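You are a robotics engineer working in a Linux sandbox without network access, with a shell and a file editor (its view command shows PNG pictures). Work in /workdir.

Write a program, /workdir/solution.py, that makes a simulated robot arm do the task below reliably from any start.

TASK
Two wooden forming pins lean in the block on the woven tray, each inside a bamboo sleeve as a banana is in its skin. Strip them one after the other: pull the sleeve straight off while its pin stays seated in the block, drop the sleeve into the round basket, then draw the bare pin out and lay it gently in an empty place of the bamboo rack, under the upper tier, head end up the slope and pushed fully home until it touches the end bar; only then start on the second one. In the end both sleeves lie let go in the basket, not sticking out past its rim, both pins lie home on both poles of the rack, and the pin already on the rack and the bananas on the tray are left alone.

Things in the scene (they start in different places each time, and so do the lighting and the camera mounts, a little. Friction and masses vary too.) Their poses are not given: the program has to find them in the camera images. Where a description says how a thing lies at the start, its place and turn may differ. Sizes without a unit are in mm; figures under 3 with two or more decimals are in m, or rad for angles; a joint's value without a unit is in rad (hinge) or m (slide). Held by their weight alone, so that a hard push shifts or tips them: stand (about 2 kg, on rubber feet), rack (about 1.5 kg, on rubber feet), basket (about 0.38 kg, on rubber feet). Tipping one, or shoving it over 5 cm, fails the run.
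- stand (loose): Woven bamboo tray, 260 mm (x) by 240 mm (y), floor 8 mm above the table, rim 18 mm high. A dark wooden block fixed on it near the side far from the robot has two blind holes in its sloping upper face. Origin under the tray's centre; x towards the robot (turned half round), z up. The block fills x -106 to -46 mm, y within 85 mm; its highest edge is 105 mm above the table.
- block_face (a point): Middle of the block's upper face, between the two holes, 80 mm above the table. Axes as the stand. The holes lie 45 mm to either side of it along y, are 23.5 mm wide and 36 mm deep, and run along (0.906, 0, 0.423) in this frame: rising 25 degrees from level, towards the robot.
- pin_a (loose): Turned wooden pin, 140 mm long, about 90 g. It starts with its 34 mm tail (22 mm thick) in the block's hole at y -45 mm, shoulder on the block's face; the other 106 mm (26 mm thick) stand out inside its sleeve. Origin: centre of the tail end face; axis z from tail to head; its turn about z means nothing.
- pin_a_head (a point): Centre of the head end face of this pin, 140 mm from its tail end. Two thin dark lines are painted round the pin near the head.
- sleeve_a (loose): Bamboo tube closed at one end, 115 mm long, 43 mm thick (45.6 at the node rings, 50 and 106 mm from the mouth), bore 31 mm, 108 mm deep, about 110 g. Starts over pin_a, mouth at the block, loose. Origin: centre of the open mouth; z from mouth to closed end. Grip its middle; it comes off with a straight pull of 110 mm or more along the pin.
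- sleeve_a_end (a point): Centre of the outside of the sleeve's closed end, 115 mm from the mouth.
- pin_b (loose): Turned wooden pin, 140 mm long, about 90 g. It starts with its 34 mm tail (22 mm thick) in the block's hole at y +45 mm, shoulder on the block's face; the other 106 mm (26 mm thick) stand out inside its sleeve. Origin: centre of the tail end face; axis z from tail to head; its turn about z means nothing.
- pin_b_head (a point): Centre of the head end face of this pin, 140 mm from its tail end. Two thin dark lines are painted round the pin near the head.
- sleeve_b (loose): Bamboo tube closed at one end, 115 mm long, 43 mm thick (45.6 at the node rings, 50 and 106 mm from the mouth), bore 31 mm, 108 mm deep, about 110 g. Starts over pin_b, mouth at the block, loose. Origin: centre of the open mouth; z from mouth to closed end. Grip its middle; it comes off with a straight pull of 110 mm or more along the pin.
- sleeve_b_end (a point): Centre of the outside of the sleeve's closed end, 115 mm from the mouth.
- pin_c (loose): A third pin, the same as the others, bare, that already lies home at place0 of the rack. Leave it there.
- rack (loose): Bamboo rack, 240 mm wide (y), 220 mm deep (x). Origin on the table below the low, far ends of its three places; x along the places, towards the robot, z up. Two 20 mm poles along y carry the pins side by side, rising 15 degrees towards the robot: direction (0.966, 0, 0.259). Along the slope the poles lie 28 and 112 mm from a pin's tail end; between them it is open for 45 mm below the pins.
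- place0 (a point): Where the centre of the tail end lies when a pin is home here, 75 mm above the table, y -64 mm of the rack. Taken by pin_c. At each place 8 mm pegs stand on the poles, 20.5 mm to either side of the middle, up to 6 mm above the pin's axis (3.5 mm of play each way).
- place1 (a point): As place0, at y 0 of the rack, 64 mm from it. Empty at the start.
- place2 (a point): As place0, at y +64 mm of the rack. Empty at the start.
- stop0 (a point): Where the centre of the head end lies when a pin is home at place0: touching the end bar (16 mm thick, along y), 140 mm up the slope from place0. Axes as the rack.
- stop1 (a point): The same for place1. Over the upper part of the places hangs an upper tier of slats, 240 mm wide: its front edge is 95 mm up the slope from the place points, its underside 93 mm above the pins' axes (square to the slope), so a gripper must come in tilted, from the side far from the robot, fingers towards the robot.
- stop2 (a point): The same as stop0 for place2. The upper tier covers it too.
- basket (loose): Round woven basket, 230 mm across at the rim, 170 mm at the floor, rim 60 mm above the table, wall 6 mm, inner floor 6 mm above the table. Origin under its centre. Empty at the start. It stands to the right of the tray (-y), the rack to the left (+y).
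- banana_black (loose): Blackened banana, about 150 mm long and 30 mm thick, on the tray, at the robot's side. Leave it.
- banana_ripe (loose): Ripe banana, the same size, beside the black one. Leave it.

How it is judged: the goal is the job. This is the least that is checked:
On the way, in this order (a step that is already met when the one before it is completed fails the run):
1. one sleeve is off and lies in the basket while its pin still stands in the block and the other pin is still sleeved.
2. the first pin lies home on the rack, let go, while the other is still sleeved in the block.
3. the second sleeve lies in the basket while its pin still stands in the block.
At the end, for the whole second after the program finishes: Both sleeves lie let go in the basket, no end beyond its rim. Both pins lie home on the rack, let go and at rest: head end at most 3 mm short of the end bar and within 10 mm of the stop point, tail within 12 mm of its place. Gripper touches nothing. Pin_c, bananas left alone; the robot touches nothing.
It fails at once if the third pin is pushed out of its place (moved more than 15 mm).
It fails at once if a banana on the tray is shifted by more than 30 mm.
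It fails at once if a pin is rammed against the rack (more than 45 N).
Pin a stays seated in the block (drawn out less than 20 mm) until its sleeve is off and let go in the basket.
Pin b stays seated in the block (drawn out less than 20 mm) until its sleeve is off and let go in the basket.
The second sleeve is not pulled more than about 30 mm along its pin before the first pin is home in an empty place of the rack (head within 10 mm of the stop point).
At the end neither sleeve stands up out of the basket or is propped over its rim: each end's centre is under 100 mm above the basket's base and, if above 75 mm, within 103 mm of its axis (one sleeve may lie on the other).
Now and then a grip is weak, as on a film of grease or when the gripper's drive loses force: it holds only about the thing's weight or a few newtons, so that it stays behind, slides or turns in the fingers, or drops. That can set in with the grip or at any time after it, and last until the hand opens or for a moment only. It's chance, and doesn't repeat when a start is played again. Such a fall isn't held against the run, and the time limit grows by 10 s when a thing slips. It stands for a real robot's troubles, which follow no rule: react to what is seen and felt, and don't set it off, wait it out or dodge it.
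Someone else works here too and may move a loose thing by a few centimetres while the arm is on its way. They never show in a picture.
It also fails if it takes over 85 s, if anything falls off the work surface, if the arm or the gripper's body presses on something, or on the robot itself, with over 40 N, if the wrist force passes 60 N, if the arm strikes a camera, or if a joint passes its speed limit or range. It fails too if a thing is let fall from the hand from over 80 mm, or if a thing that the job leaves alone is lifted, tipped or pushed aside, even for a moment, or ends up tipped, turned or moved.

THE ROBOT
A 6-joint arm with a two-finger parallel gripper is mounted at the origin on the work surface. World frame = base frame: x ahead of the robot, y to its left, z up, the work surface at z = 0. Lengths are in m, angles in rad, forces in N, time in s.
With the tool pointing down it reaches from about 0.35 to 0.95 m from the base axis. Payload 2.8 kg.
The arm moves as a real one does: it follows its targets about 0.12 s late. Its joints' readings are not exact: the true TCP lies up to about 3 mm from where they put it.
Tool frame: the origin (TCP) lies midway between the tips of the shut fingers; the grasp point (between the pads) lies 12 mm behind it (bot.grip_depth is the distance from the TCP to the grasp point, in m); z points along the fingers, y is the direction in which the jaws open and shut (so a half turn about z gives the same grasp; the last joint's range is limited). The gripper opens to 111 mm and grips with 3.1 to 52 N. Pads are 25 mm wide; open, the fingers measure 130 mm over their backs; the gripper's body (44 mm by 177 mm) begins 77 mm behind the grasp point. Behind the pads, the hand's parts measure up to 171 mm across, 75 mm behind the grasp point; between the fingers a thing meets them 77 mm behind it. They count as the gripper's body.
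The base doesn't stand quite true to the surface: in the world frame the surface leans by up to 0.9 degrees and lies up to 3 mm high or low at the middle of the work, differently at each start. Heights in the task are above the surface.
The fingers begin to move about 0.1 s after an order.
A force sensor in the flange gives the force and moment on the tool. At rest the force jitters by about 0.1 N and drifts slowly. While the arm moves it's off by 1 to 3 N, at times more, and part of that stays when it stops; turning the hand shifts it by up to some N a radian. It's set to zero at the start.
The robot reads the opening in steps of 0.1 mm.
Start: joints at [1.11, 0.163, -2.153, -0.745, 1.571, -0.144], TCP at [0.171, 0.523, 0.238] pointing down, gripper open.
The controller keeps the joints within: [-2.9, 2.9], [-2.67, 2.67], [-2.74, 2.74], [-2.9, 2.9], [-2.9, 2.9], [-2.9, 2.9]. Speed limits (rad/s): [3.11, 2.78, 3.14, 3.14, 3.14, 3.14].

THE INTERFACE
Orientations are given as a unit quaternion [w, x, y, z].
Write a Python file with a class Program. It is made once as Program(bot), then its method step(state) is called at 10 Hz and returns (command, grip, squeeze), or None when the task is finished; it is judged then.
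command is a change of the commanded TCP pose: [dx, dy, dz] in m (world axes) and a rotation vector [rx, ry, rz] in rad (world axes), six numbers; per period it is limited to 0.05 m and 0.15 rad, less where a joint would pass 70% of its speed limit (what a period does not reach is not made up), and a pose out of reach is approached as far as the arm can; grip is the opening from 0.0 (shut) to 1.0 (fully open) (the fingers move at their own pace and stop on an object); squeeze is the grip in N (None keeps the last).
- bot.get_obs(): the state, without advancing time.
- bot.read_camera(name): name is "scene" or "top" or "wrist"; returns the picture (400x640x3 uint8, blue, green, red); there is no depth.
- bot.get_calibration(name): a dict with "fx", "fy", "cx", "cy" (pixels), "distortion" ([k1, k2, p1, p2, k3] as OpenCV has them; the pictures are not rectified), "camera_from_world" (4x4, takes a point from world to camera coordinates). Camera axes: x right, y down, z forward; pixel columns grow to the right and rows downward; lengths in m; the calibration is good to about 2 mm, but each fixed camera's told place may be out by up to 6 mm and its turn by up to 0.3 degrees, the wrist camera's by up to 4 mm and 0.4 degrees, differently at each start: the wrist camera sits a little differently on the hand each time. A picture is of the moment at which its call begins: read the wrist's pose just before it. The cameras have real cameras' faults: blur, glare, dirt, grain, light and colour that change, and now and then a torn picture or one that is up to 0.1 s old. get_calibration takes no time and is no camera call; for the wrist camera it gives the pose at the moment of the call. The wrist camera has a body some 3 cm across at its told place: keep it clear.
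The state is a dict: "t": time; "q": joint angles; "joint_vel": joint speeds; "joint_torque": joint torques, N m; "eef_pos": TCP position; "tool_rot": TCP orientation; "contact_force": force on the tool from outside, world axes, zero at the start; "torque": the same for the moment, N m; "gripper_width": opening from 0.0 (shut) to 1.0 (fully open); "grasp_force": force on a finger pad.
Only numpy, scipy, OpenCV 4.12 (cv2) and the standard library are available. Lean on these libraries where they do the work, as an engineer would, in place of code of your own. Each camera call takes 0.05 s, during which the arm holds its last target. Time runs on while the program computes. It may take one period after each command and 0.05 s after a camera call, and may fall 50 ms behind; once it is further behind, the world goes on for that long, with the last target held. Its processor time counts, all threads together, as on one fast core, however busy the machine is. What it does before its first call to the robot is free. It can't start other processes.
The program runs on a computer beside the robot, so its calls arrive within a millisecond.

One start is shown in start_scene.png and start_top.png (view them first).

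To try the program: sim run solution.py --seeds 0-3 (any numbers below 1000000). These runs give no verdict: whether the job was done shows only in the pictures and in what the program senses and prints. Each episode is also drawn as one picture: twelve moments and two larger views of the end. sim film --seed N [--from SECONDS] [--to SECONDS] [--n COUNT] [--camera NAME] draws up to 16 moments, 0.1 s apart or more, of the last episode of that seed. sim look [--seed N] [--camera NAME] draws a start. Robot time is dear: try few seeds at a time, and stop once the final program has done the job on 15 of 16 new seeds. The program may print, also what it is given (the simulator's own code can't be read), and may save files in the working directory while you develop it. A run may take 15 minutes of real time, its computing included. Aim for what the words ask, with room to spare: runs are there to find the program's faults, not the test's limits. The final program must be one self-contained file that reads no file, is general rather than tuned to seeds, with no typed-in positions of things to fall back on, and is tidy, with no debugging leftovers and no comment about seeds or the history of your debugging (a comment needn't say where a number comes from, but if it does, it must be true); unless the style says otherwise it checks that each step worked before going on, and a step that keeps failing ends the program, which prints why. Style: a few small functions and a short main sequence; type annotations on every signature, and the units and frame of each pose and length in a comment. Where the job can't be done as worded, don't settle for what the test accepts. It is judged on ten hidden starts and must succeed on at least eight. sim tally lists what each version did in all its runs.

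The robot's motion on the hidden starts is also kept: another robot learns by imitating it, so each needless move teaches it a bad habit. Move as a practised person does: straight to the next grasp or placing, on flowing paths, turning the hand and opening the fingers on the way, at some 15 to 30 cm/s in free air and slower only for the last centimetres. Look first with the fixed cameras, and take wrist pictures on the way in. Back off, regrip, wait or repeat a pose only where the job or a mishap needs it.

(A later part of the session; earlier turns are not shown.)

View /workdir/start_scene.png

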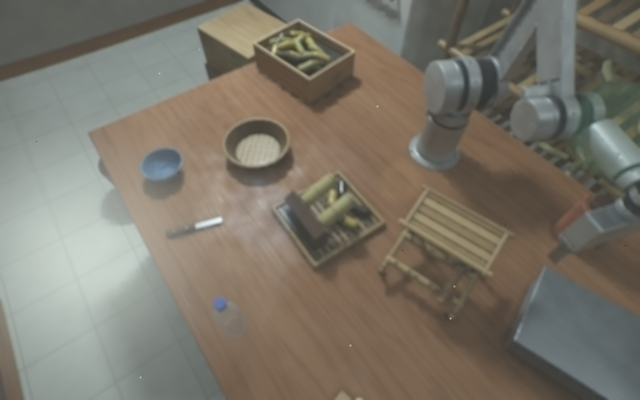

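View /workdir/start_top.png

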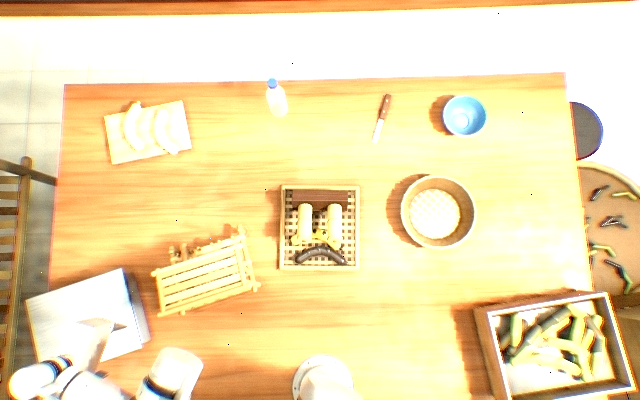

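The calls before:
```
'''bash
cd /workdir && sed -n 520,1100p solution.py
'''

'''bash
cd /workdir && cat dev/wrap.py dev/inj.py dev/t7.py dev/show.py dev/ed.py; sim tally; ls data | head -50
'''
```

```text
        return (np.roll(colour, steps, axis) - np.roll(colour, -steps, axis)) * clear[..., None]

    def power(image: Array) -> Array:
        return cv2.transform(image * image, np.ones((1, 3)))

    rough = np.sqrt(np.abs(cv2.blur(power(change(2, 1)), (length // 2, radius * 3 // 2)))) + 1.0
    sides = cv2.dilate(np.sqrt(power(cv2.blur(change(1, 0), (length * 2 // 3, 1)))), np.ones((3, 1)))
    ends = cv2.dilate(np.sqrt(np.abs(cv2.blur(power(change(2, 1)), (1, radius * 3 // 2)))), np.ones((1, 9)))
    parts = [np.roll(sides, sign * radius, 0) for sign in (-1, 1)] + [np.roll(ends, sign * (length // 2 - 2), 1) for sign in (-1, 1)]
    return np.prod([part / (part + 2 * rough) for part in parts], axis=0) ** 0.25 * (cv2.blur(clear * 1.0, (length, radius)) > 0.7)


def spot_rods(view: View, kind: Kind, middle: Array) -> list[Match]:
    """Free rods within about 0.2 m of a point on the table (world, m), the likeliest first."""
    cells, cell, peaks = 320, 0.0016, []
    for lift, yaw in product((0.004, 0.04), range(0, 180, 5)):
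        plane = shift(*middle) @ shift(z=kind.radius + lift) @ turn(z=yaw * DEG)
        likeness = rod_likeness(view, kind, plane, cells, cell)
        for row, column in np.argwhere((likeness == cv2.dilate(likeness, np.ones((15, 41)))) & (likeness > 0.4)):
            peaks.append((likeness[row, column], plane @ shift((column - cells / 2) * cell, (row - cells / 2) * cell)))
    matches = []
    for likeness, centre in sorted(peaks, key=lambda peak: -peak[0])[:12]:
        guesses = [centre @ turn(z=flip) @ turn(y=pitch * DEG) @ shift(-kind.length / 2)
                   for pitch, flip in product((0, -15, 15, -32, 32), (0, np.pi))]
        match = best_fit([view], kind.shape, guesses, (0.005, 0.005, 0.012, 1e-4, 0.1, 0.06), (8, 5, 3), favour=1.0)
        match.like = likeness
        matches.append(match)
    return sorted(matches, key=lambda m: -m.score * m.like)


# -------------------------------------------------------------------- motion

@dataclass
class Waypoint:
    pose: Array           # of the TCP, world frame
    speed: float = FAST   # on the way to it, m/s
    follow: float = 1.0   # 1 if it moves with the goal when the goal is seen to be elsewhere, 0 if it stays


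def timed_path(start: Array, waypoints: Sequence[Waypoint]) -> list[tuple[Array, float]]:
    """TCP pose (world) and `follow` for each period, with corners and changes of speed rounded."""
    poses = np.array([start, *(w.pose for w in waypoints)])
    spans = [max(np.linalg.norm(b[:3, 3] - a[:3, 3]) / w.speed, np.linalg.norm(rotvec(inv(a) @ b)) / TURN_RATE, 1e-3)
             for a, b, w in zip(poses, poses[1:], waypoints)]
    times = np.cumsum([0, *spans])
    ticks = np.clip(np.arange(-1, np.ceil(times[-1] / PERIOD) + 3) * PERIOD, 0, times[-1])
    quats = Slerp(times, Rotation.from_matrix(poses[:, :3, :3]))(ticks).as_quat()
    quats[1:] *= np.cumprod(np.sign((quats[1:] * quats[:-1]).sum(1)))[:, None]
    columns = [*poses[:, :3, 3].T, [0, *(w.follow for w in waypoints)]]
    rows = np.c_[np.transpose([np.interp(ticks, times, column) for column in columns]), quats]
    rows = convolve1d(rows, np.array([2, 3, 4, 3, 2]) / 14, axis=0, mode="nearest")
    return [(shift(*row[:3]) @ turn(*Rotation.from_quat(row[4:]).as_rotvec()), row[3]) for row in rows]


def wrist_points(tcp: Array) -> Array:
    """Points (world, m) along the arm's wrist links and the end of its forearm at a TCP pose (world)."""
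    outer = tcp[:3, 3] - 0.232 * tcp[:3, 2]
    azimuth = np.arctan2(outer[1], outer[0]) - np.arcsin(min(0.079 / np.hypot(*outer[:2]), 1))
    forward, left = turn(z=azimuth)[:3, :2].T
    inner = outer - 0.219 * unit(np.cross(tcp[:3, 2], left))
    forearm = inner - 0.079 * left
    return np.array([*np.linspace(outer, inner, 6), forearm, forearm - 0.05 * left, forearm + (0, 0, 0.04) - 0.05 * forward])


class Robot:
    """The arm, its gripper and its cameras."""

    def __init__(self, bot: Any) -> None:
        self.bot = bot
        self.state: dict[str, Any] = bot.get_obs()
        self.target = self.tcp          # commanded TCP pose, world frame
        self.tcp_before = self.tcp      # measured a period ago, world frame
        self.opening = FULL_OPENING     # commanded, m
        self.squeeze = SQUEEZE          # commanded, N
        self.forces = deque([self.force], maxlen=12)
        self.mounts: list[Array] = []   # how far off the fingers appear in wrist pictures, tool frame, m

    @property
    def tcp(self) -> Array:
        """Measured TCP pose, world frame."""
        rotation = Rotation.from_quat(self.state["tool_rot"], scalar_first=True)
        return shift(*self.state["eef_pos"]) @ turn(*rotation.as_rotvec())

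    @property
    def width(self) -> float:
        """Measured opening, m."""
        return self.state["gripper_width"] * FULL_OPENING

    @property
    def force(self) -> Array:
        """Force on the tool, world axes, N."""
        return np.array(self.state["contact_force"])

    @property
    def idle_force(self) -> Array:
        """What the force sensor has been reading lately, world axes, N."""
        return np.median(self.forces, axis=0)

    def command(self, pose: Array) -> Command:
        """One period's order to go to a TCP pose (world)."""
        change = np.r_[pose[:3, 3] - self.target[:3, 3], rotvec(pose[:3, :3] @ self.target[:3, :3].T)]
        self.target, self.tcp_before = pose, self.tcp
        self.forces.append(self.force)
        return change, self.opening / FULL_OPENING, self.squeeze

    def halt(self) -> Steps:
        """Come to rest. If the arm is then far from its target, go on from where it is."""
        for _ in range(4):
            yield self.command(self.target)
        if gap(self.tcp, self.target) > 0.012:
            self.target = self.tcp

    def set_fingers(self, opening: float) -> Steps:
        """Open or shut (m) and wait until the fingers have stopped."""
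        self.opening = opening
        for tick in range(15):
            before = self.width
            yield self.command(self.target)
            if abs(self.width - opening) < 0.002 or tick >= 2 and abs(self.width - before) < 0.0005:
                return

    def fixed_views(self) -> list[View]:
        return [View(self.bot.read_camera(name), self.bot.get_calibration(name)) for name in ("scene", "top")]

    def snap(self) -> tuple[dict[str, Any], Array, Array, float, Array]:
        """Calibration, TCP poses (world) of now and a period ago, opening (m), and the wrist picture."""
        self.state = self.bot.get_obs()
        return self.bot.get_calibration("wrist"), self.tcp, self.tcp_before, self.width, self.bot.read_camera("wrist")

    def wrist_view(self, told: dict[str, Any], tcp: Array, tcp_before: Array, width: float, picture: Array) -> View:
        """A snap made ready: the camera's place corrected by where the fingers appear, the fingers masked."""
        view = View(picture, told, tcp)
        view.tcp_before, view.camera_from_world = tcp_before, view.camera_from_world @ tcp
        if not self.mounts or len(self.mounts) < 7 and abs(width - self.opening) < 0.001:
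            fingers = finger_shape(width)
            guess, = search([view], fingers, [OWN], lattice((0.006, 0, 0), (0, 0.006, 0), 0.001), blur=1.5)
            self.mounts.append(fit([view], fingers, guess, [0.003] * 3 + [0.0005] * 3, (5, 3)).pose[:3, 3])
        view.camera_from_world = view.camera_from_world @ shift(*np.median(self.mounts, axis=0)) @ inv(tcp)
        view.clear[-45:] = 0
        for side in (-1, 1):
            view.cover(apply(tcp, [(x, side * (width / 2 + y * MM), z * MM) for x in (-0.014, 0.014)
                                   for y, z in ((-1.5, 2), (9, 2), (-1.5, -90), (15, -90))]))
        return view

    def look(self) -> View:
        return self.wrist_view(*self.snap())

    def travel(self, waypoints: Sequence[Waypoint], goal: Callable[[], Array] | None = None,
               watch: Callable[[View], None] | None = None, check: Callable[[], None] | None = None,
               within: float = np.inf, touch: float = 25.0) -> Steps:
        """Fly through the waypoints, bending the path as `goal()` (TCP, world) changes.
        `watch` gets wrist pictures `within` that distance (m) of the goal; `check` runs each period.
        A force of `touch` (N) on the last 5 cm ends the move there."""
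        path = timed_path(self.target, waypoints)
        planned = aim = waypoints[-1].pose
        shot, index = None, 0
        while index < len(path):
            pose, follow = path[index]
            remaining = gap(pose, planned)
            if shot:
                watch(self.wrist_view(*shot))
                shot = None
            elif watch and remaining < within and index < len(path) - 1:
                shot = self.snap()
            felt = np.linalg.norm(self.force - self.idle_force)
            if felt > (touch if remaining < 0.05 else 25.0):
                yield self.command(self.tcp)
                if felt > 25.0:
                    raise Mishap("the hand ran into something")
                return
            if check:
                check()
            behind = gap(aim, goal()) if goal else 0.0
            if behind > 1e-5:
                aim = blend(aim, goal(), min(0.5, 0.012 / behind))
            bent = aim @ inv(planned) @ pose
            bent[:3, 3] = pose[:3, 3] + aim[:3, 3] - planned[:3, 3]
            yield self.command(blend(pose, bent, follow))
            if behind < 0.003 + 0.25 * remaining:
                index += 1


# ----------------------------------------------------------------- the scene

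class Scene:
    """Where things are, and the free ways between them."""

    def __init__(self, views: Sequence[View]) -> None:
        facing = np.pi + np.arange(-25, 26, 5) * DEG
        self.contents = dict.fromkeys(HOLES, SLEEVE)
        self.stand = Fixture("stand", stand_shape(self.contents), views, (0.6, 0), (0.2, 0.22), facing)
        x, y = self.stand.pose[:2, 3]
        self.rack = Fixture("rack", rack_shape(), views, (x, y + 0.38), (0.16, 0.16), facing + 15 * DEG)
        self.basket = Fixture("basket", basket_shape(), views, (x, y - 0.38), (0.28, 0.2), [0.0])
        self.fixtures = (self.stand, self.rack, self.basket)
        self.basketed: list[Array] = []   # axis points of each sleeve in the basket, from its origin, world axes, m

    def hole(self, y: float, stand: Array | None = None) -> Array:
        """Slope frame (world) of the hole at y (stand's frame, m)."""
        return (self.stand.pose if stand is None else stand) @ BLOCK_FACE @ shift(y=y)

    def home(self, y: float, rack: Array | None = None) -> Array:
        """World pose of a pin that lies home in the place at y (rack's frame, m)."""
        return (self.rack.pose if rack is None else rack) @ RACK_SLOPE @ shift(y=y) @ PIN_HOME

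    def note_taken(self, y: float, kind: Kind) -> None:
        self.contents.pop(y, None)
        if kind is SLEEVE:
            self.contents[y] = PIN
        self.stand.shape = stand_shape(self.contents)

    def table(self, x: float, y: float) -> Array:
        """The point of the table's surface at x, y (world, m)."""
        a, b = self.stand.pose[:3, 3], self.rack.pose[:3, 3]
        across = b[:2] - a[:2]
        return np.array([x, y, a[2] + (b[2] - a[2]) * ((x, y) - a[:2]) @ across / (across @ across)])

    def in_basket(self, pose: Array) -> bool:
        """Whether a sleeve at this world pose lies down in the basket."""
        axis = SLEEVE.axis(pose) - self.basket.pose[:3, 3]
        return bool(np.linalg.norm(axis[:, :2], axis=1).max() < 0.1 and axis[:, 2].max() < 0.09)

    def obstacles(self) -> tuple[Array, Array]:
        """Centres (world, m) and radii (m) of small balls that cover the fixtures."""
        return (np.vstack([apply(f.pose, f.shape.edges[:, :3]) for f in self.fixtures]),
                np.abs(np.concatenate([f.shape.edges[:, 6] for f in self.fixtures])))

    def clearance(self, tcp: Array, opening: float) -> float:
        """Room (m) left round the arm's wrist at a TCP pose (world), and round the hand on its straight way in."""
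        centres, radii = self.obstacles()
        points = apply(inv(tcp), centres)
        finger = opening / 2 + 0.005
        parts = ((0, -finger, 0.013, 0.006, 0), (0, finger, 0.013, 0.006, 0), (0, 0, 0.022, 0.089, -0.086),
                 (0, 0, 0.045, 0.045, -0.15), (0.082, -0.023, 0.02, 0.02, -0.14))   # x, y, half sizes, front z
        hand = min((np.linalg.norm(np.maximum(np.c_[np.abs(points[:, :2] - (x, y)) - half, points[:, 2] - front], 0),
                                   axis=1) - radii).min() for x, y, *half, front in parts)
        wrist = wrist_points(tcp)
        from_base = np.linalg.norm(wrist[:, :2], axis=1).min() - 0.15
        return min(hand, (cdist(wrist, centres) - radii).min() - 0.06, wrist[:, 2].min() - 0.18, from_base)

    def safe_height(self, points: Array) -> Array:
        """TCP height (world, m) at which the hand and its load pass over each point (world, m)."""
        centres, _ = self.obstacles()
        return ((cdist(points[:, :2], centres[:, :2]) < 0.08) * (centres[:, 2] + 0.06)).max(1)

    def route(self, start: Array, end: Array, speed: float) -> list[Waypoint]:
        """Waypoints from one TCP pose to another (world); to and from the rack's front they pass round the tier."""
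        corner = np.array([-0.035, 0.17, 0.15])   # rack's frame, m
        ends = apply(inv(self.rack.pose), [start[:3, 3], end[:3, 3]])
        front, beyond = ends[np.argsort(ends[:, 1])]
        if not (front[0] < 0.01 and front[1] < corner[1] - 0.02 and beyond[1] > corner[1] + 0.02):
            return self.arch(start, end, speed)
        legs = np.linalg.norm(ends - corner, axis=1)
        via = blend(start, end, legs[0] / legs.sum())
        via[:3, 3] = apply(self.rack.pose, corner)
        inward = ends[1, 1] < ends[0, 1]
        first = [Waypoint(w.pose, speed, w.follow * inward) for w in self.arch(start, via, speed)]
        return first + [Waypoint(w.pose, speed, max(w.follow, inward)) for w in self.arch(via, end, speed)]

    def arch(self, start: Array, end: Array, speed: float) -> list[Waypoint]:
        """Waypoints from one TCP pose to another (world), over whatever stands between."""
        shares = np.linspace(0, 1, 21)
        line = start[:3, 3] + np.outer(shares, end[:3, 3] - start[:3, 3])
        heights = np.maximum(line[:, 2], self.safe_height(line))
        heights[[0, -1]] = line[[0, -1], 2]
        waypoints, i = [], 0
        while i < len(shares) - 1:
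            slopes = (heights[i + 1:] - heights[i]) / (shares[i + 1:] - shares[i])
            i += 1 + int(np.argmax(slopes + 1e-6 * shares[i + 1:]))
            waypoints.append(Waypoint(shift(z=heights[i] - line[i, 2]) @ blend(start, end, shares[i]), speed, shares[i]))
        return waypoints

    def way_out(self, tcp: Array, distance: float = 0.04) -> list[Waypoint]:
        """Back off (m) from a TCP pose (world) along the fingers, and out from under the rack's tier."""
< truncated lines 275-284 >
...ose, 2))
        pose, options = shift(z=max(sunk, 0)) @ pose, []
        for flip, slide, lean, roll in product((0, np.pi), (0, -0.015, 0.015, -0.035, 0.035),
                                               (0, -15, 15, 30, -35), (0, -18, 18, -35, 35)):
            grasp = turn(x=roll * DEG) @ grasp_at(kind.along + slide, kind.lean + lean * DEG, 0.016) @ turn(z=flip)
            tcp = pose @ grasp
            tips = apply(tcp, list(product((-0.012, 0.012), (-kind.radius - 0.015, kind.radius + 0.015), [0])))
            on_tray = np.all(np.abs(apply(inv(self.stand.pose), tcp[:3, 3])[:2]) < 0.135)
            floor = self.table(*tcp[:2, 3])[2] + (0.010 if on_tray else 0.002)
            back = max(floor - tips[:, 2].min(), 0) / max(-tcp[2, 2], 0.1)
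            twist = abs(wrap(heading(tcp) - bearing(tcp)))
            if back < 0.012 and twist < 140 * DEG and tcp[2, 2] < -0.6:
                cost = 30 * abs(slide) + (abs(lean) + abs(roll)) / 40 + (2.0 * bool(flip) if kind is PIN else twist / 3)
                options.append((cost, grasp @ shift(z=-back)))
        for room in (0.008, 0.001):
            for _, grasp in sorted(options, key=lambda option: option[0]):
                if self.clearance(pose @ grasp, 2 * kind.radius + 0.018) > room:
                    return grasp
        raise Mishap(f"there is no room to grip the {kind.name}")


# ------------------------------------------------------------------- the job

@dataclass
class Item:
    """The sleeve or pin in work."""
    kind: Kind
    hole: float                    # y of its hole, stand's frame, m
    place: float                   # y of the pin's place, rack's frame, m
    seat: Array | None             # its pose in the hole's slope frame, until it has come free
    gripped: Array | None = None   # its pose in the tool frame as gripped, while it is held
    held: Estimate | None = None   # the same as lately seen
    lost_at: Array | None = None   # where to look for it, world, m
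    slips: int = 0                 # mishaps since the fingers shut
    unseen: int = 0                # pictures in a row that did not show it in the fingers
    weak: bool = False             # whether the grip feels weak


def in_jaw_plane(pose: Array) -> Array:
    """A rod's pose in the tool frame once the pads have centred it and lined it up."""
    return shift(pose[0, 3], 0, pose[2, 3]) @ turn(y=np.arctan2(-pose[2, 0], pose[0, 0]))


def levelling_hand(held: Array, yaw: float) -> Array:
    """Tool orientation (world) at a heading (rad), tilted within reason to level a rod held at `held` (tool frame)."""
    return turn(z=yaw) @ turn(x=np.pi) @ turn(y=np.clip(np.arctan(held[2, 0] / held[0, 0]), -0.6, 0.6))


class Job:
    """The steps of the job. Each leaves its way out in `exit`, for the next to flow on from."""

    def __init__(self, robot: Robot) -> None:
        self.robot = robot
        self.scene = Scene(robot.fixed_views())
        self.exit: list[Waypoint] = []
        robot.look()

    def run(self) -> Steps:
        for hole, place in zip(HOLES, EMPTY_PLACES):
            yield from self.deliver(Item(SLEEVE, hole, place, SLEEVE.seat), self.drop_in_basket)
            yield from self.deliver(Item(PIN, hole, place, PIN.seat), self.lay_on_rack)
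        yield from self.robot.travel(self.exit)

    def deliver(self, item: Item, put: Callable[[Item], Steps]) -> Steps:
        """Take an item from wherever it is and put it away, trying again after a mishap."""
        reason = ""
        for _ in range(ATTEMPTS):
            try:
                if reason:
                    yield from self.recover(item)
                if item.held is None and item.seat is None:
                    pose = yield from self.find(item)
                    if item.seat is None and pose is None:
                        return
                    if pose is not None:
                        yield from self.take_loose(item, pose)
                if item.held is None:
                    yield from self.take_from_block(item)
                yield from put(item)
                return
            except Mishap as mishap:
                reason = str(mishap)
                print(f"{self.robot.state['t']:.1f} s: {reason}")
        raise Failure(f"gave up on a {item.kind.name} after {ATTEMPTS} attempts: {reason}")

    def go(self, waypoints: Sequence[Waypoint], **options: Any) -> Steps:
        """Leave the last place, cross to the first waypoint and follow the rest."""
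        leaving, self.exit = self.exit, []
        start = leaving[-1].pose if leaving else self.robot.target
        crossing = self.scene.route(start, waypoints[0].pose, waypoints[0].speed)
        yield from self.robot.travel([*leaving, *crossing, *waypoints[1:]], **options)

    # ---- taking

    def take_from_block(self, item: Item) -> Steps:
        robot, scene, kind = self.robot, self.scene, item.kind
        seat = Estimate(item.seat)
        looks = []

        def goal() -> Array:
            return scene.hole(item.hole) @ seat.pose @ kind.grasp

        def watch(view: View) -> None:
            robot.opening = 2 * kind.radius + 0.032
            looks.append(view.tcp)
            stand = scene.stand.track(view)
            if stand is not None:
                view.solids = [(BLOCK, stand)]
                hole = scene.hole(item.hole, stand)
                match = see_in_hole(view, kind, hole, item.seat)
                if match.quality > 0.2 and match.count > 25:
                    seat.add(inv(hole) @ match.pose)

        def check() -> None:
            if len(looks) > 3 and not seat.sightings and gap(robot.target, goal()) < 0.035:
                item.seat, item.lost_at = None, goal()[:3, 3]
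                raise Mishap(f"the {kind.name} is not seen in the block")

        waypoints = [Waypoint(shift(z=0.09) @ goal() @ shift(z=-0.015)), Waypoint(goal() @ shift(z=-0.03), BRISK),
                     Waypoint(goal(), SLOW)]
        yield from self.go(waypoints, goal=goal, watch=watch, check=check, within=0.3)
        item.seat = seat.pose
        yield from self.grip(item, scene.hole(item.hole) @ seat.pose)
        scene.note_taken(item.hole, kind)
        self.plan_pull(item)

    def plan_pull(self, item: Item) -> None:
        """Make the rest of the straight pull the way out."""
        kind = item.kind
        share = np.clip(1 - self.drawn(item, self.robot.target) / kind.pull[0], 0.1, 1)
        move = self.scene.hole(item.hole)[:3, :3] @ kind.pull * share
        self.exit = [Waypoint(shift(*move * 0.06) @ self.robot.target, SLOW, 0),
                     Waypoint(shift(*move) @ self.robot.target, BRISK, 0)]

    def drawn(self, item: Item, tcp: Array) -> float:
        """How far (m) the held item is out of its seat with the TCP at a world pose."""
        return (inv(self.scene.hole(item.hole) @ item.kind.seat) @ tcp @ item.held.pose)[0, 3]

    def take_loose(self, item: Item, pose: Array) -> Steps:
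        """Pick up an item that lies at a world pose."""
        robot, scene, kind = self.robot, self.scene, item.kind
        lying = Estimate(unrolled(pose))
        grasp = scene.free_grasp(kind, lying.pose)
        item.lost_at = kind.axis(pose).mean(0)

        def goal() -> Array:
            return lying.pose @ grasp

        def watch(view: View) -> None:
            view.solids = [(f.shape, f.pose) for f in scene.fixtures]
            match = see_lying(view, kind, lying.pose)
            if match.quality > 0.22 and match.count > 30:
                lying.add(unrolled(match.pose))

        robot.opening = 2 * kind.radius + 0.022
        yield from self.go([Waypoint(goal() @ shift(z=-0.08))], goal=lambda: goal() @ shift(z=-0.08), watch=watch)
        if lying.sightings < 2:
            raise Mishap(f"the {kind.name} is not where it seemed to be")
        grasp = scene.free_grasp(kind, lying.pose)
        yield from robot.travel([Waypoint(goal() @ shift(z=-0.035), BRISK), Waypoint(goal(), 0.04)],
                                goal=goal, watch=watch, touch=6.0)
        yield from self.grip(item, lying.pose)
        self.exit = scene.way_out(robot.target, 0.06)

    def grip(self, item: Item, pose: Array) -> Steps:
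        """Shut the fingers on an item that is at a world pose."""
        robot = self.robot
        robot.squeeze = SQUEEZE
        yield from robot.set_fingers(0.0)
        if not self.holding(item):
            raise Mishap(f"the fingers missed the {item.kind.name}")
        item.gripped = in_jaw_plane(inv(robot.tcp) @ pose)
        item.held, item.slips, item.unseen, item.weak = Estimate(item.gripped), 0, 0, False

    def release(self, item: Item, extra: float) -> Steps:
        """Open the fingers `extra` (m) wider than the item."""
        item.held, item.lost_at = None, self.robot.tcp[:3, 3]
        yield from self.robot.set_fingers(2 * item.kind.radius + extra)

    # ---- carrying

    def holding(self, item: Item) -> bool:
        return abs(self.robot.width - 2 * item.kind.radius) < 0.006

    def engaged(self, item: Item) -> bool:
        """Whether the held item would stay in the block, or on its pin, if let go."""
        return item.seat is not None and self.drawn(item, self.robot.target) < item.kind.engaged - 0.015

    def feel_grip(self, item: Item) -> None:
        robot = self.robot
        if not self.holding(item):
            raise Mishap(f"the {item.kind.name} slipped out of the fingers")
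        was_weak, item.weak = item.weak, robot.state["grasp_force"] < 0.6 * SQUEEZE
        if item.weak:
            robot.squeeze = TIGHT
            if self.engaged(item):
                raise Mishap(f"the grip on the {item.kind.name} is weak")
        elif was_weak and item.kind is PIN:
            raise Mishap("the grip on the pin faltered")
        if item.seat is not None and self.drawn(item, robot.tcp) > item.kind.engaged + 0.015:
            item.seat = None

    def see_load(self, item: Item, view: View) -> None:
        """Update the held item's pose in the fingers, then mask it in the picture."""
        kind = item.kind
        view.solids = [(BLOCK, self.scene.stand.pose)] if item.seat is not None else []
        match = see_in_hand(view, kind, item.gripped)
        seen = match.quality > 0.2 and match.count > 35
        item.unseen = 0 if seen or item.seat is not None else item.unseen + 1
        if seen:
            item.held.add(in_jaw_plane(inv(view.tcp) @ match.pose))
        view.solids = []
        section = (kind.radius + 0.002) * np.exp(1j * np.arange(8) * np.pi / 4)
        view.cover(apply(view.tcp @ item.held.pose, [(x, c.real, c.imag) for x in (0, kind.length) for c in section]))

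    def carry(self, item: Item, waypoints: Sequence[Waypoint], goal: Callable[[], Array],
              fixture: Fixture, touch: float = 25.0) -> Steps:
        """Take the held item to a fixture, watching both on the way."""
        sightings = fixture.sightings

        def watch(view: View) -> None:
            self.see_load(item, view)
            if gap(item.held.pose @ item.kind.grasp, item.gripped @ item.kind.grasp) > 0.03 or item.unseen == 3:
                raise Mishap(f"the {item.kind.name} has shifted in the fingers")
            if gap(view.tcp, goal()) < 0.35:
                fixture.track(view)

        def check() -> None:
            self.feel_grip(item)
            if fixture is self.scene.rack and fixture.sightings == sightings and gap(self.robot.target, goal()) < 0.05:
                raise Mishap("the rack is not seen")

        yield from self.go(waypoints, goal=goal, watch=watch, check=check, touch=touch)

    # ---- putting away

    def drop_in_basket(self, item: Item) -> Steps:
        """Lower the sleeve to just above the floor, beside or over one that lies there, and let it go."""
        robot, scene = self.robot, self.scene
        held = item.held.pose
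        hand = levelling_hand(held, bearing(scene.basket.pose) / 2)
        axis = SLEEVE.axis(hand @ held)
        spots = [hand[:3, 1] * side - axis.mean(0) for side in (0.033, -0.033)]
        room = [min((cdist((axis + spot)[:, :2], other[:, :2]).min() for other in scene.basketed), default=1.0)
                for spot in spots]
        rise = min(np.sqrt(max(0.058 ** 2 - max(room) ** 2, 0)), 0.045) + np.ptp(axis[:, 2]) / 2
        hand = shift(*spots[int(np.argmax(room))]) @ shift(z=0.037 + rise) @ hand

        def goal() -> Array:
            return shift(*scene.basket.pose[:3, 3]) @ hand

        waypoints = [Waypoint(shift(z=0.09) @ goal(), CARRY), Waypoint(shift(z=0.02) @ goal(), BRISK),
                     Waypoint(goal(), SLOW)]
        yield from self.carry(item, waypoints, goal, scene.basket, touch=7.0)
        pose = robot.tcp @ item.held.pose
        if not scene.in_basket(shift(z=-rise) @ pose):
            raise Mishap("the sleeve did not get down into the basket")
        yield from self.release(item, 0.014)
        match = see_lying(robot.look(), SLEEVE, shift(z=-0.008) @ pose)
        if match.quality > 0.2:
            pose = match.pose
        if not scene.in_basket(pose):
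            raise Mishap("the sleeve does not lie in the basket")
        scene.basketed.append(SLEEVE.axis(pose) - scene.basket.pose[:3, 3])
        self.exit = [Waypoint(shift(z=0.08) @ robot.target, 0.2, 0)]

    def lay_on_rack(self, item: Item) -> Steps:
        """Bring the pin in under the tier, push it home and see that it lies there."""
        robot, scene = self.robot, self.scene

        def short_of_home(x: float, y: float, z: float) -> Array:
            return scene.home(item.place) @ shift(x, y, z) @ inv(item.held.pose)

        def goal() -> Array:
            return short_of_home(-0.007, 0, 0.005)

        if not self.fits_rack(item):
            yield from self.set_down(item)
            raise Mishap("the pin needs a new grip")
        waypoints = [Waypoint(short_of_home(-0.075, 0.015, 0.065), CARRY), Waypoint(short_of_home(-0.025, 0, 0.035), BRISK),
                     Waypoint(short_of_home(-0.013, 0, 0.02), 0.08), Waypoint(goal(), 0.045)]
        yield from self.carry(item, waypoints, goal, scene.rack, touch=12.0)
        for _ in range(3):
            yield from self.push_home(item)
            yield from self.release(item, 0.016)
            offset = yield from self.see_laid(item)
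            if offset is None or offset[0, 3] > -0.002:
                break
            yield from self.grip(item, scene.home(item.place) @ offset)
        if offset is None or not self.is_home(offset):
            raise Mishap("the pin does not lie home")
        add_pin(scene.rack.shape, scene.home(item.place, OWN) @ offset)
        self.exit = scene.way_out(robot.target)

    def fits_rack(self, item: Item) -> bool:
        """Whether the pin, held as it is, can be laid home without the hand touching the rack."""
        hand = inv(item.held.pose)
        tcp = self.scene.home(item.place) @ hand
```

```text

# ---- dev wrapper
import pickle as _pk, os as _os, time as _tm
_F=f'/workdir/data/run_{int(_tm.time())%100000}_{_os.getpid()}.pkl';_fh=open(_F,'wb');print('log',_F[18:-4])
class _Ls(list):
    def __init__(s,k): s.k=k
    def append(s,x):
        if s.k=='pics': x=(*x[:3],cv2.imencode('.jpg',x[3],[cv2.IMWRITE_JPEG_QUALITY,96,cv2.IMWRITE_JPEG_SAMPLING_FACTOR,cv2.IMWRITE_JPEG_SAMPLING_FACTOR_444])[1])
        _pk.dump((s.k,x),_fh);_fh.flush();list.append(s,None if s.k=='pics' else x)
_L={k:_Ls(k) for k in('st','ev','pics')}
_now=[0.]
def _tr(name,v,sh,m,rel=None):
    _L['ev'].append((_now[0],name,len(_L['pics'])-1,dict(cam=v.camera_from_world,edges=np.float32(sh.edges),rods=sh.cylinders,boxes=list(sh.boxes),pose=m.pose,q=m.quality,n=m.count,rel=rel)))
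def _hook(name,rel):
    f=globals()[name]
    def g(view,kind,*a):
        m=f(view,kind,*a)
        for x in (m[:4] if isinstance(m,list) else [m]): _tr(name[4:],view,kind.shape,x,rel(view,kind,x,*a))
        return m
    globals()[name]=g
_hook('see_in_hole',lambda v,k,m,h,e:inv(h@k.seat)@m.pose)
_hook('see_in_hand',lambda v,k,m,e:inv(v.tcp)@m.pose@k.grasp)
_hook('see_lying',lambda *a:None)
_hook('spot_rods',lambda *a:None)
_bf=best_fit
import sys as _sys
def best_fit(views,shape,*a,**k):
    m=_bf(views,shape,*a,**k);fr=_sys._getframe(1);n=fr.f_code.co_name
    if n in('track','__init__'): _tr(fr.f_locals.get('name') or fr.f_locals['self'].name,views[-1],shape,m)
    if n=='see_laid': _tr('laid',views[0],shape,m,inv(fr.f_locals['home'])@m.pose)
    return m
_job=[None]
def _mark(name):
    f=getattr(Job,name)
    def g(s,item,*a,**k):
        _job[0]=(s,item,name,_now[0]);_L['ev'].append((_now[0],name.upper(),None,(item.kind.name,)));r=yield from f(s,item,*a,**k);return r
    setattr(Job,name,g)
for _n in 'take_from_block take_loose grip release drop_in_basket lay_on_rack push_home recover set_down find'.split(): _mark(_n)
class _Bot:
    def __init__(s,b): s.b=b
    def __getattr__(s,k): return getattr(s.b,k)
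    def read_camera(s,n):
        st=s.b.get_obs();c=s.b.get_calibration(n);im=s.b.read_camera(n);_L['pics'].append((n,st,c,im));return im
_P=Program
class Program(_P):
    def __init__(s,bot): super().__init__(_Bot(bot))
    def step(s,st):
        _now[0]=st['t'];t=_tm.process_time()
        try: r=super().step(st)
        except Exception:
            import traceback;print(traceback.format_exc());r=None
        if r is not None: r=_inject(s,st,r)
        _L['st'].append(dict(st,target=s.robot.target,cpu=_tm.process_time()-t,opening=s.robot.opening,sq=s.robot.squeeze))
        if r is None or st['t']>100:
            r=None
            weak=[round(x['t'],1) for x,y in zip(_L['st'][2:],_L['st']) if y['grasp_force']>20 and x['opening']==0 and x['grasp_force']<20]
            laid=[(a['rel'][:3,3]*1000).round(1).tolist() for t,n,i,a in _L['ev'] if n=='laid']
            print('t',round(st['t'],1),'weak',weak,'laid',laid)
        return r
def _inject(s,st,r): return r

import random as _rd
_rd.seed(_os.urandom(8))
_plan={k:_rd.uniform(*RANGES[k%2]) for k in _rd.sample(ITEMS,NDROP)}
_open=[0]
def _inject(s,st,r):
    job,item,name,t0=_job[0]
    k=2*(item.hole>0)+(item.kind is PIN)
    if name in('drop_in_basket','lay_on_rack') and k in _plan and st['t']-t0>_plan[k]:
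        print(f"INJECT drop {item.kind.name} at {st['t']:.1f} (+{_plan.pop(k):.1f})");_open[0]=2
    if _open[0]:
        _open[0]-=1;return r[0],(2*item.kind.radius+.004)/.111,r[2]
    return r
from show import *
import time
ims=[]
for f in sys.argv[1:]:
    L=load(f);P={};done=set();laid=0;hole=0
    for t,n,i,a in L['ev']:
        if n in('stand','rack','basket') and a['q']>.25 and a['n']>60: P[n]=a['pose']
        if n=='FIND': kind=PIN if a[0]=='pin' else SLEEVE
        if n=='laid': laid+=1
        if n=='_rods' and i not in done and not(f.endswith('512') and done) and len(done)<4:
            done.add(i);_,s,c,b=L['pics'][i];tcp=toolpose(s);im=cv2.imdecode(b,1)
            v=View(im,c,tcp);v.camera_from_world=a['cam'];v.clear[-45:]=0;w=s['gripper_width']*.111
            for side in(-1,1): v.cover(apply(tcp,[(x,side*(w/2+y*MM),z*MM) for x in(-.014,.014) for y,z in((-1.5,2),(9,2),(-1.5,-90),(15,-90))]))
            sc=Scene.__new__(Scene);cont={} if laid else {.045:SLEEVE}
            if kind is SLEEVE: cont[HOLES[min(laid,1)]]=PIN
            for k,sh in(('stand',stand_shape(cont)),('rack',rack_shape()),('basket',basket_shape())):
                x=Fixture.__new__(Fixture);x.pose=P[k];x.shape=sh;setattr(sc,k,x)
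            if laid: add_pin(sc.rack.shape,sc.home(0,OWN))
            sc.fixtures=(sc.stand,sc.rack,sc.basket);sc.basketed=[]
            j=Job.__new__(Job);j.scene=sc
            v.solids=[(x.shape,x.pose) for x in sc.fixtures if x is not sc.stand]+[(BLOCK,sc.stand.pose)]
            mid=sc.table(*(tcp@shift(-.04))[:2,3]);t0=time.time()
            hook=[];V_sp=V.spot_rods
            V.spot_rods=lambda *a:(hook.extend(V_sp(*a)),hook)[1]
            ms=j.strays(v,kind,mid);V.spot_rods=V_sp
            if not hook: print(f,i,'none');continue
            print(f,i,f'{time.time()-t0:.1f}s',[f'{m.like:.2f}/{m.score:.2f}' for m in hook[:7]],pp(hook[0].pose))
            v.clear[:]=1;o=draw(v,im,[(kind.shape,m.pose) for m in hook[:1]],1);cv2.putText(o,f'{f} {i} {hook[0].score:.2f}',(5,20),0,.7,(0,0,255),2);ims.append(cv2.resize(o,None,fx=.75,fy=.75,interpolation=cv2.INTER_AREA))
mont(ims,4,'../pics/z.png')
from dbg import *
import sys
def load(f):
    h=open(glob.glob(f'/workdir/data/*{f}*')[0],'rb');x=pickle.load(h)
    if isinstance(x,dict): return x
    L={'st':[],'ev':[],'pics':[]}
    try:
        while 1: L[x[0]].append(x[1]);x=pickle.load(h)
    except Exception: return L
def rp(p): return f'{(p[:3,3]*1000).round(1)} r{np.degrees(rotvec(p)).round(1)}'
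def events(L,t0=0,t1=999,names=None):
    for t,n,i,a in L['ev']:
        if not t0<=t<=t1 or names and n not in names: continue
        if i is None: print(f'{t:.2f}',n,*[np.round(x,1) if isinstance(x,np.ndarray) else x for x in a])
        else: print(f"{t:.2f} {n} #{i} q{a['q']:.2f} n{a['n']}",rp(a['rel']) if a['rel'] is not None else pp(a['pose']))
def states(L,t0,t1):
    for s in L['st']:
        if t0<=s['t']<=t1: print(f"{s['t']:.2f}",(s['eef_pos']*1000).round(1),((s['target'][:3,3]-s['eef_pos'])*1000).round(1),'F',s['contact_force'].round(1),f"w{s['gripper_width']*111:.1f} g{s['grasp_force']:.1f} cpu{s['cpu']*1000:.0f}")
def picture(L,i):
    n,s,c,b=L['pics'][i];im=cv2.imdecode(b,1);ev=[(k,a) for t,k,j,a in L['ev'] if j==i and k!='fingers']
    v=View(im,c);v.camera_from_world=ev[0][1]['cam'] if ev else c['camera_from_world']
    im=draw(v,im,[(Shape(a['edges'],a['rods'],a['boxes']),a['pose']) for k,a in ev],1)
    cv2.putText(im,f"#{i} t{s['t']:.1f} "+' '.join(f"{k}{a['q']:.2f}" for k,a in ev),(5,20),0,.6,(0,0,255),2);return im
if __name__=='__main__':
    L=load(sys.argv[2]);m=sys.argv[1];a=sys.argv[3:]
    if m=='e': events(L,*map(float,a[:2]),names=a[2:])
    if m=='s': states(L,*map(float,a))
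    if m=='p': mont([picture(L,int(i)) for i in a],3,'/workdir/pics/z.png')
def edit(*pairs):
    s=open('/workdir/solution.py').read()
    for a,b in zip(pairs[::2],pairs[1::2]):
        assert s.count(a)==1,(s.count(a),a)
        s=s.replace(a,b)
    open('/workdir/solution.py','w').write(s)
version 1, dev/grab.py: 12 runs, on seeds 0-11; peak wrist force 0 N, highest fall 0 mm, largest shift of a thing to be left alone 0 mm
version 2, dev/survey.py: 1 runs, on seeds 0; peak wrist force 2 N, highest fall 0 mm, largest shift of a thing to be left alone 0 mm
version 3, dev/run.py: 1 runs, on seeds 0; peak wrist force 19 N, highest fall 6 mm, largest shift of a thing to be left alone 22 mm
version 4, dev/run.py: 4 runs, on seeds 1-4; peak wrist force 16 N, highest fall 5 mm, largest shift of a thing to be left alone 13 mm
version 5, dev/runi.py: 4 runs, on seeds 5-8; peak wrist force 30 N, highest fall 151 mm, largest shift of a thing to be left alone 11 mm
version 6, dev/runi.py: 4 runs, on seeds 5,8-10; peak wrist force 43 N, highest fall 116 mm, largest shift of a thing to be left alone 10 mm
The program as it stands hasn't run.
r0.pkl
run_16802_15264.pkl
run_16812_15270.pkl
run_16818_15266.pkl
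run_16843_15262.pkl
run_17154_13651.pkl
run_17200_13656.pkl
run_17436_10511.pkl
run_17436_10512.pkl
run_17436_10515.pkl
run_17436_10516.pkl
start_0_1028.pkl
start_10_4103.pkl
start_11_4208.pkl
start_1_1395.pkl
start_2_1397.pkl
start_3_1394.pkl
start_4_1400.pkl
start_5_2419.pkl
start_6_2685.pkl
start_7_2691.pkl
start_8_2688.pkl
start_9_3110.pkl
survey.pkl
```

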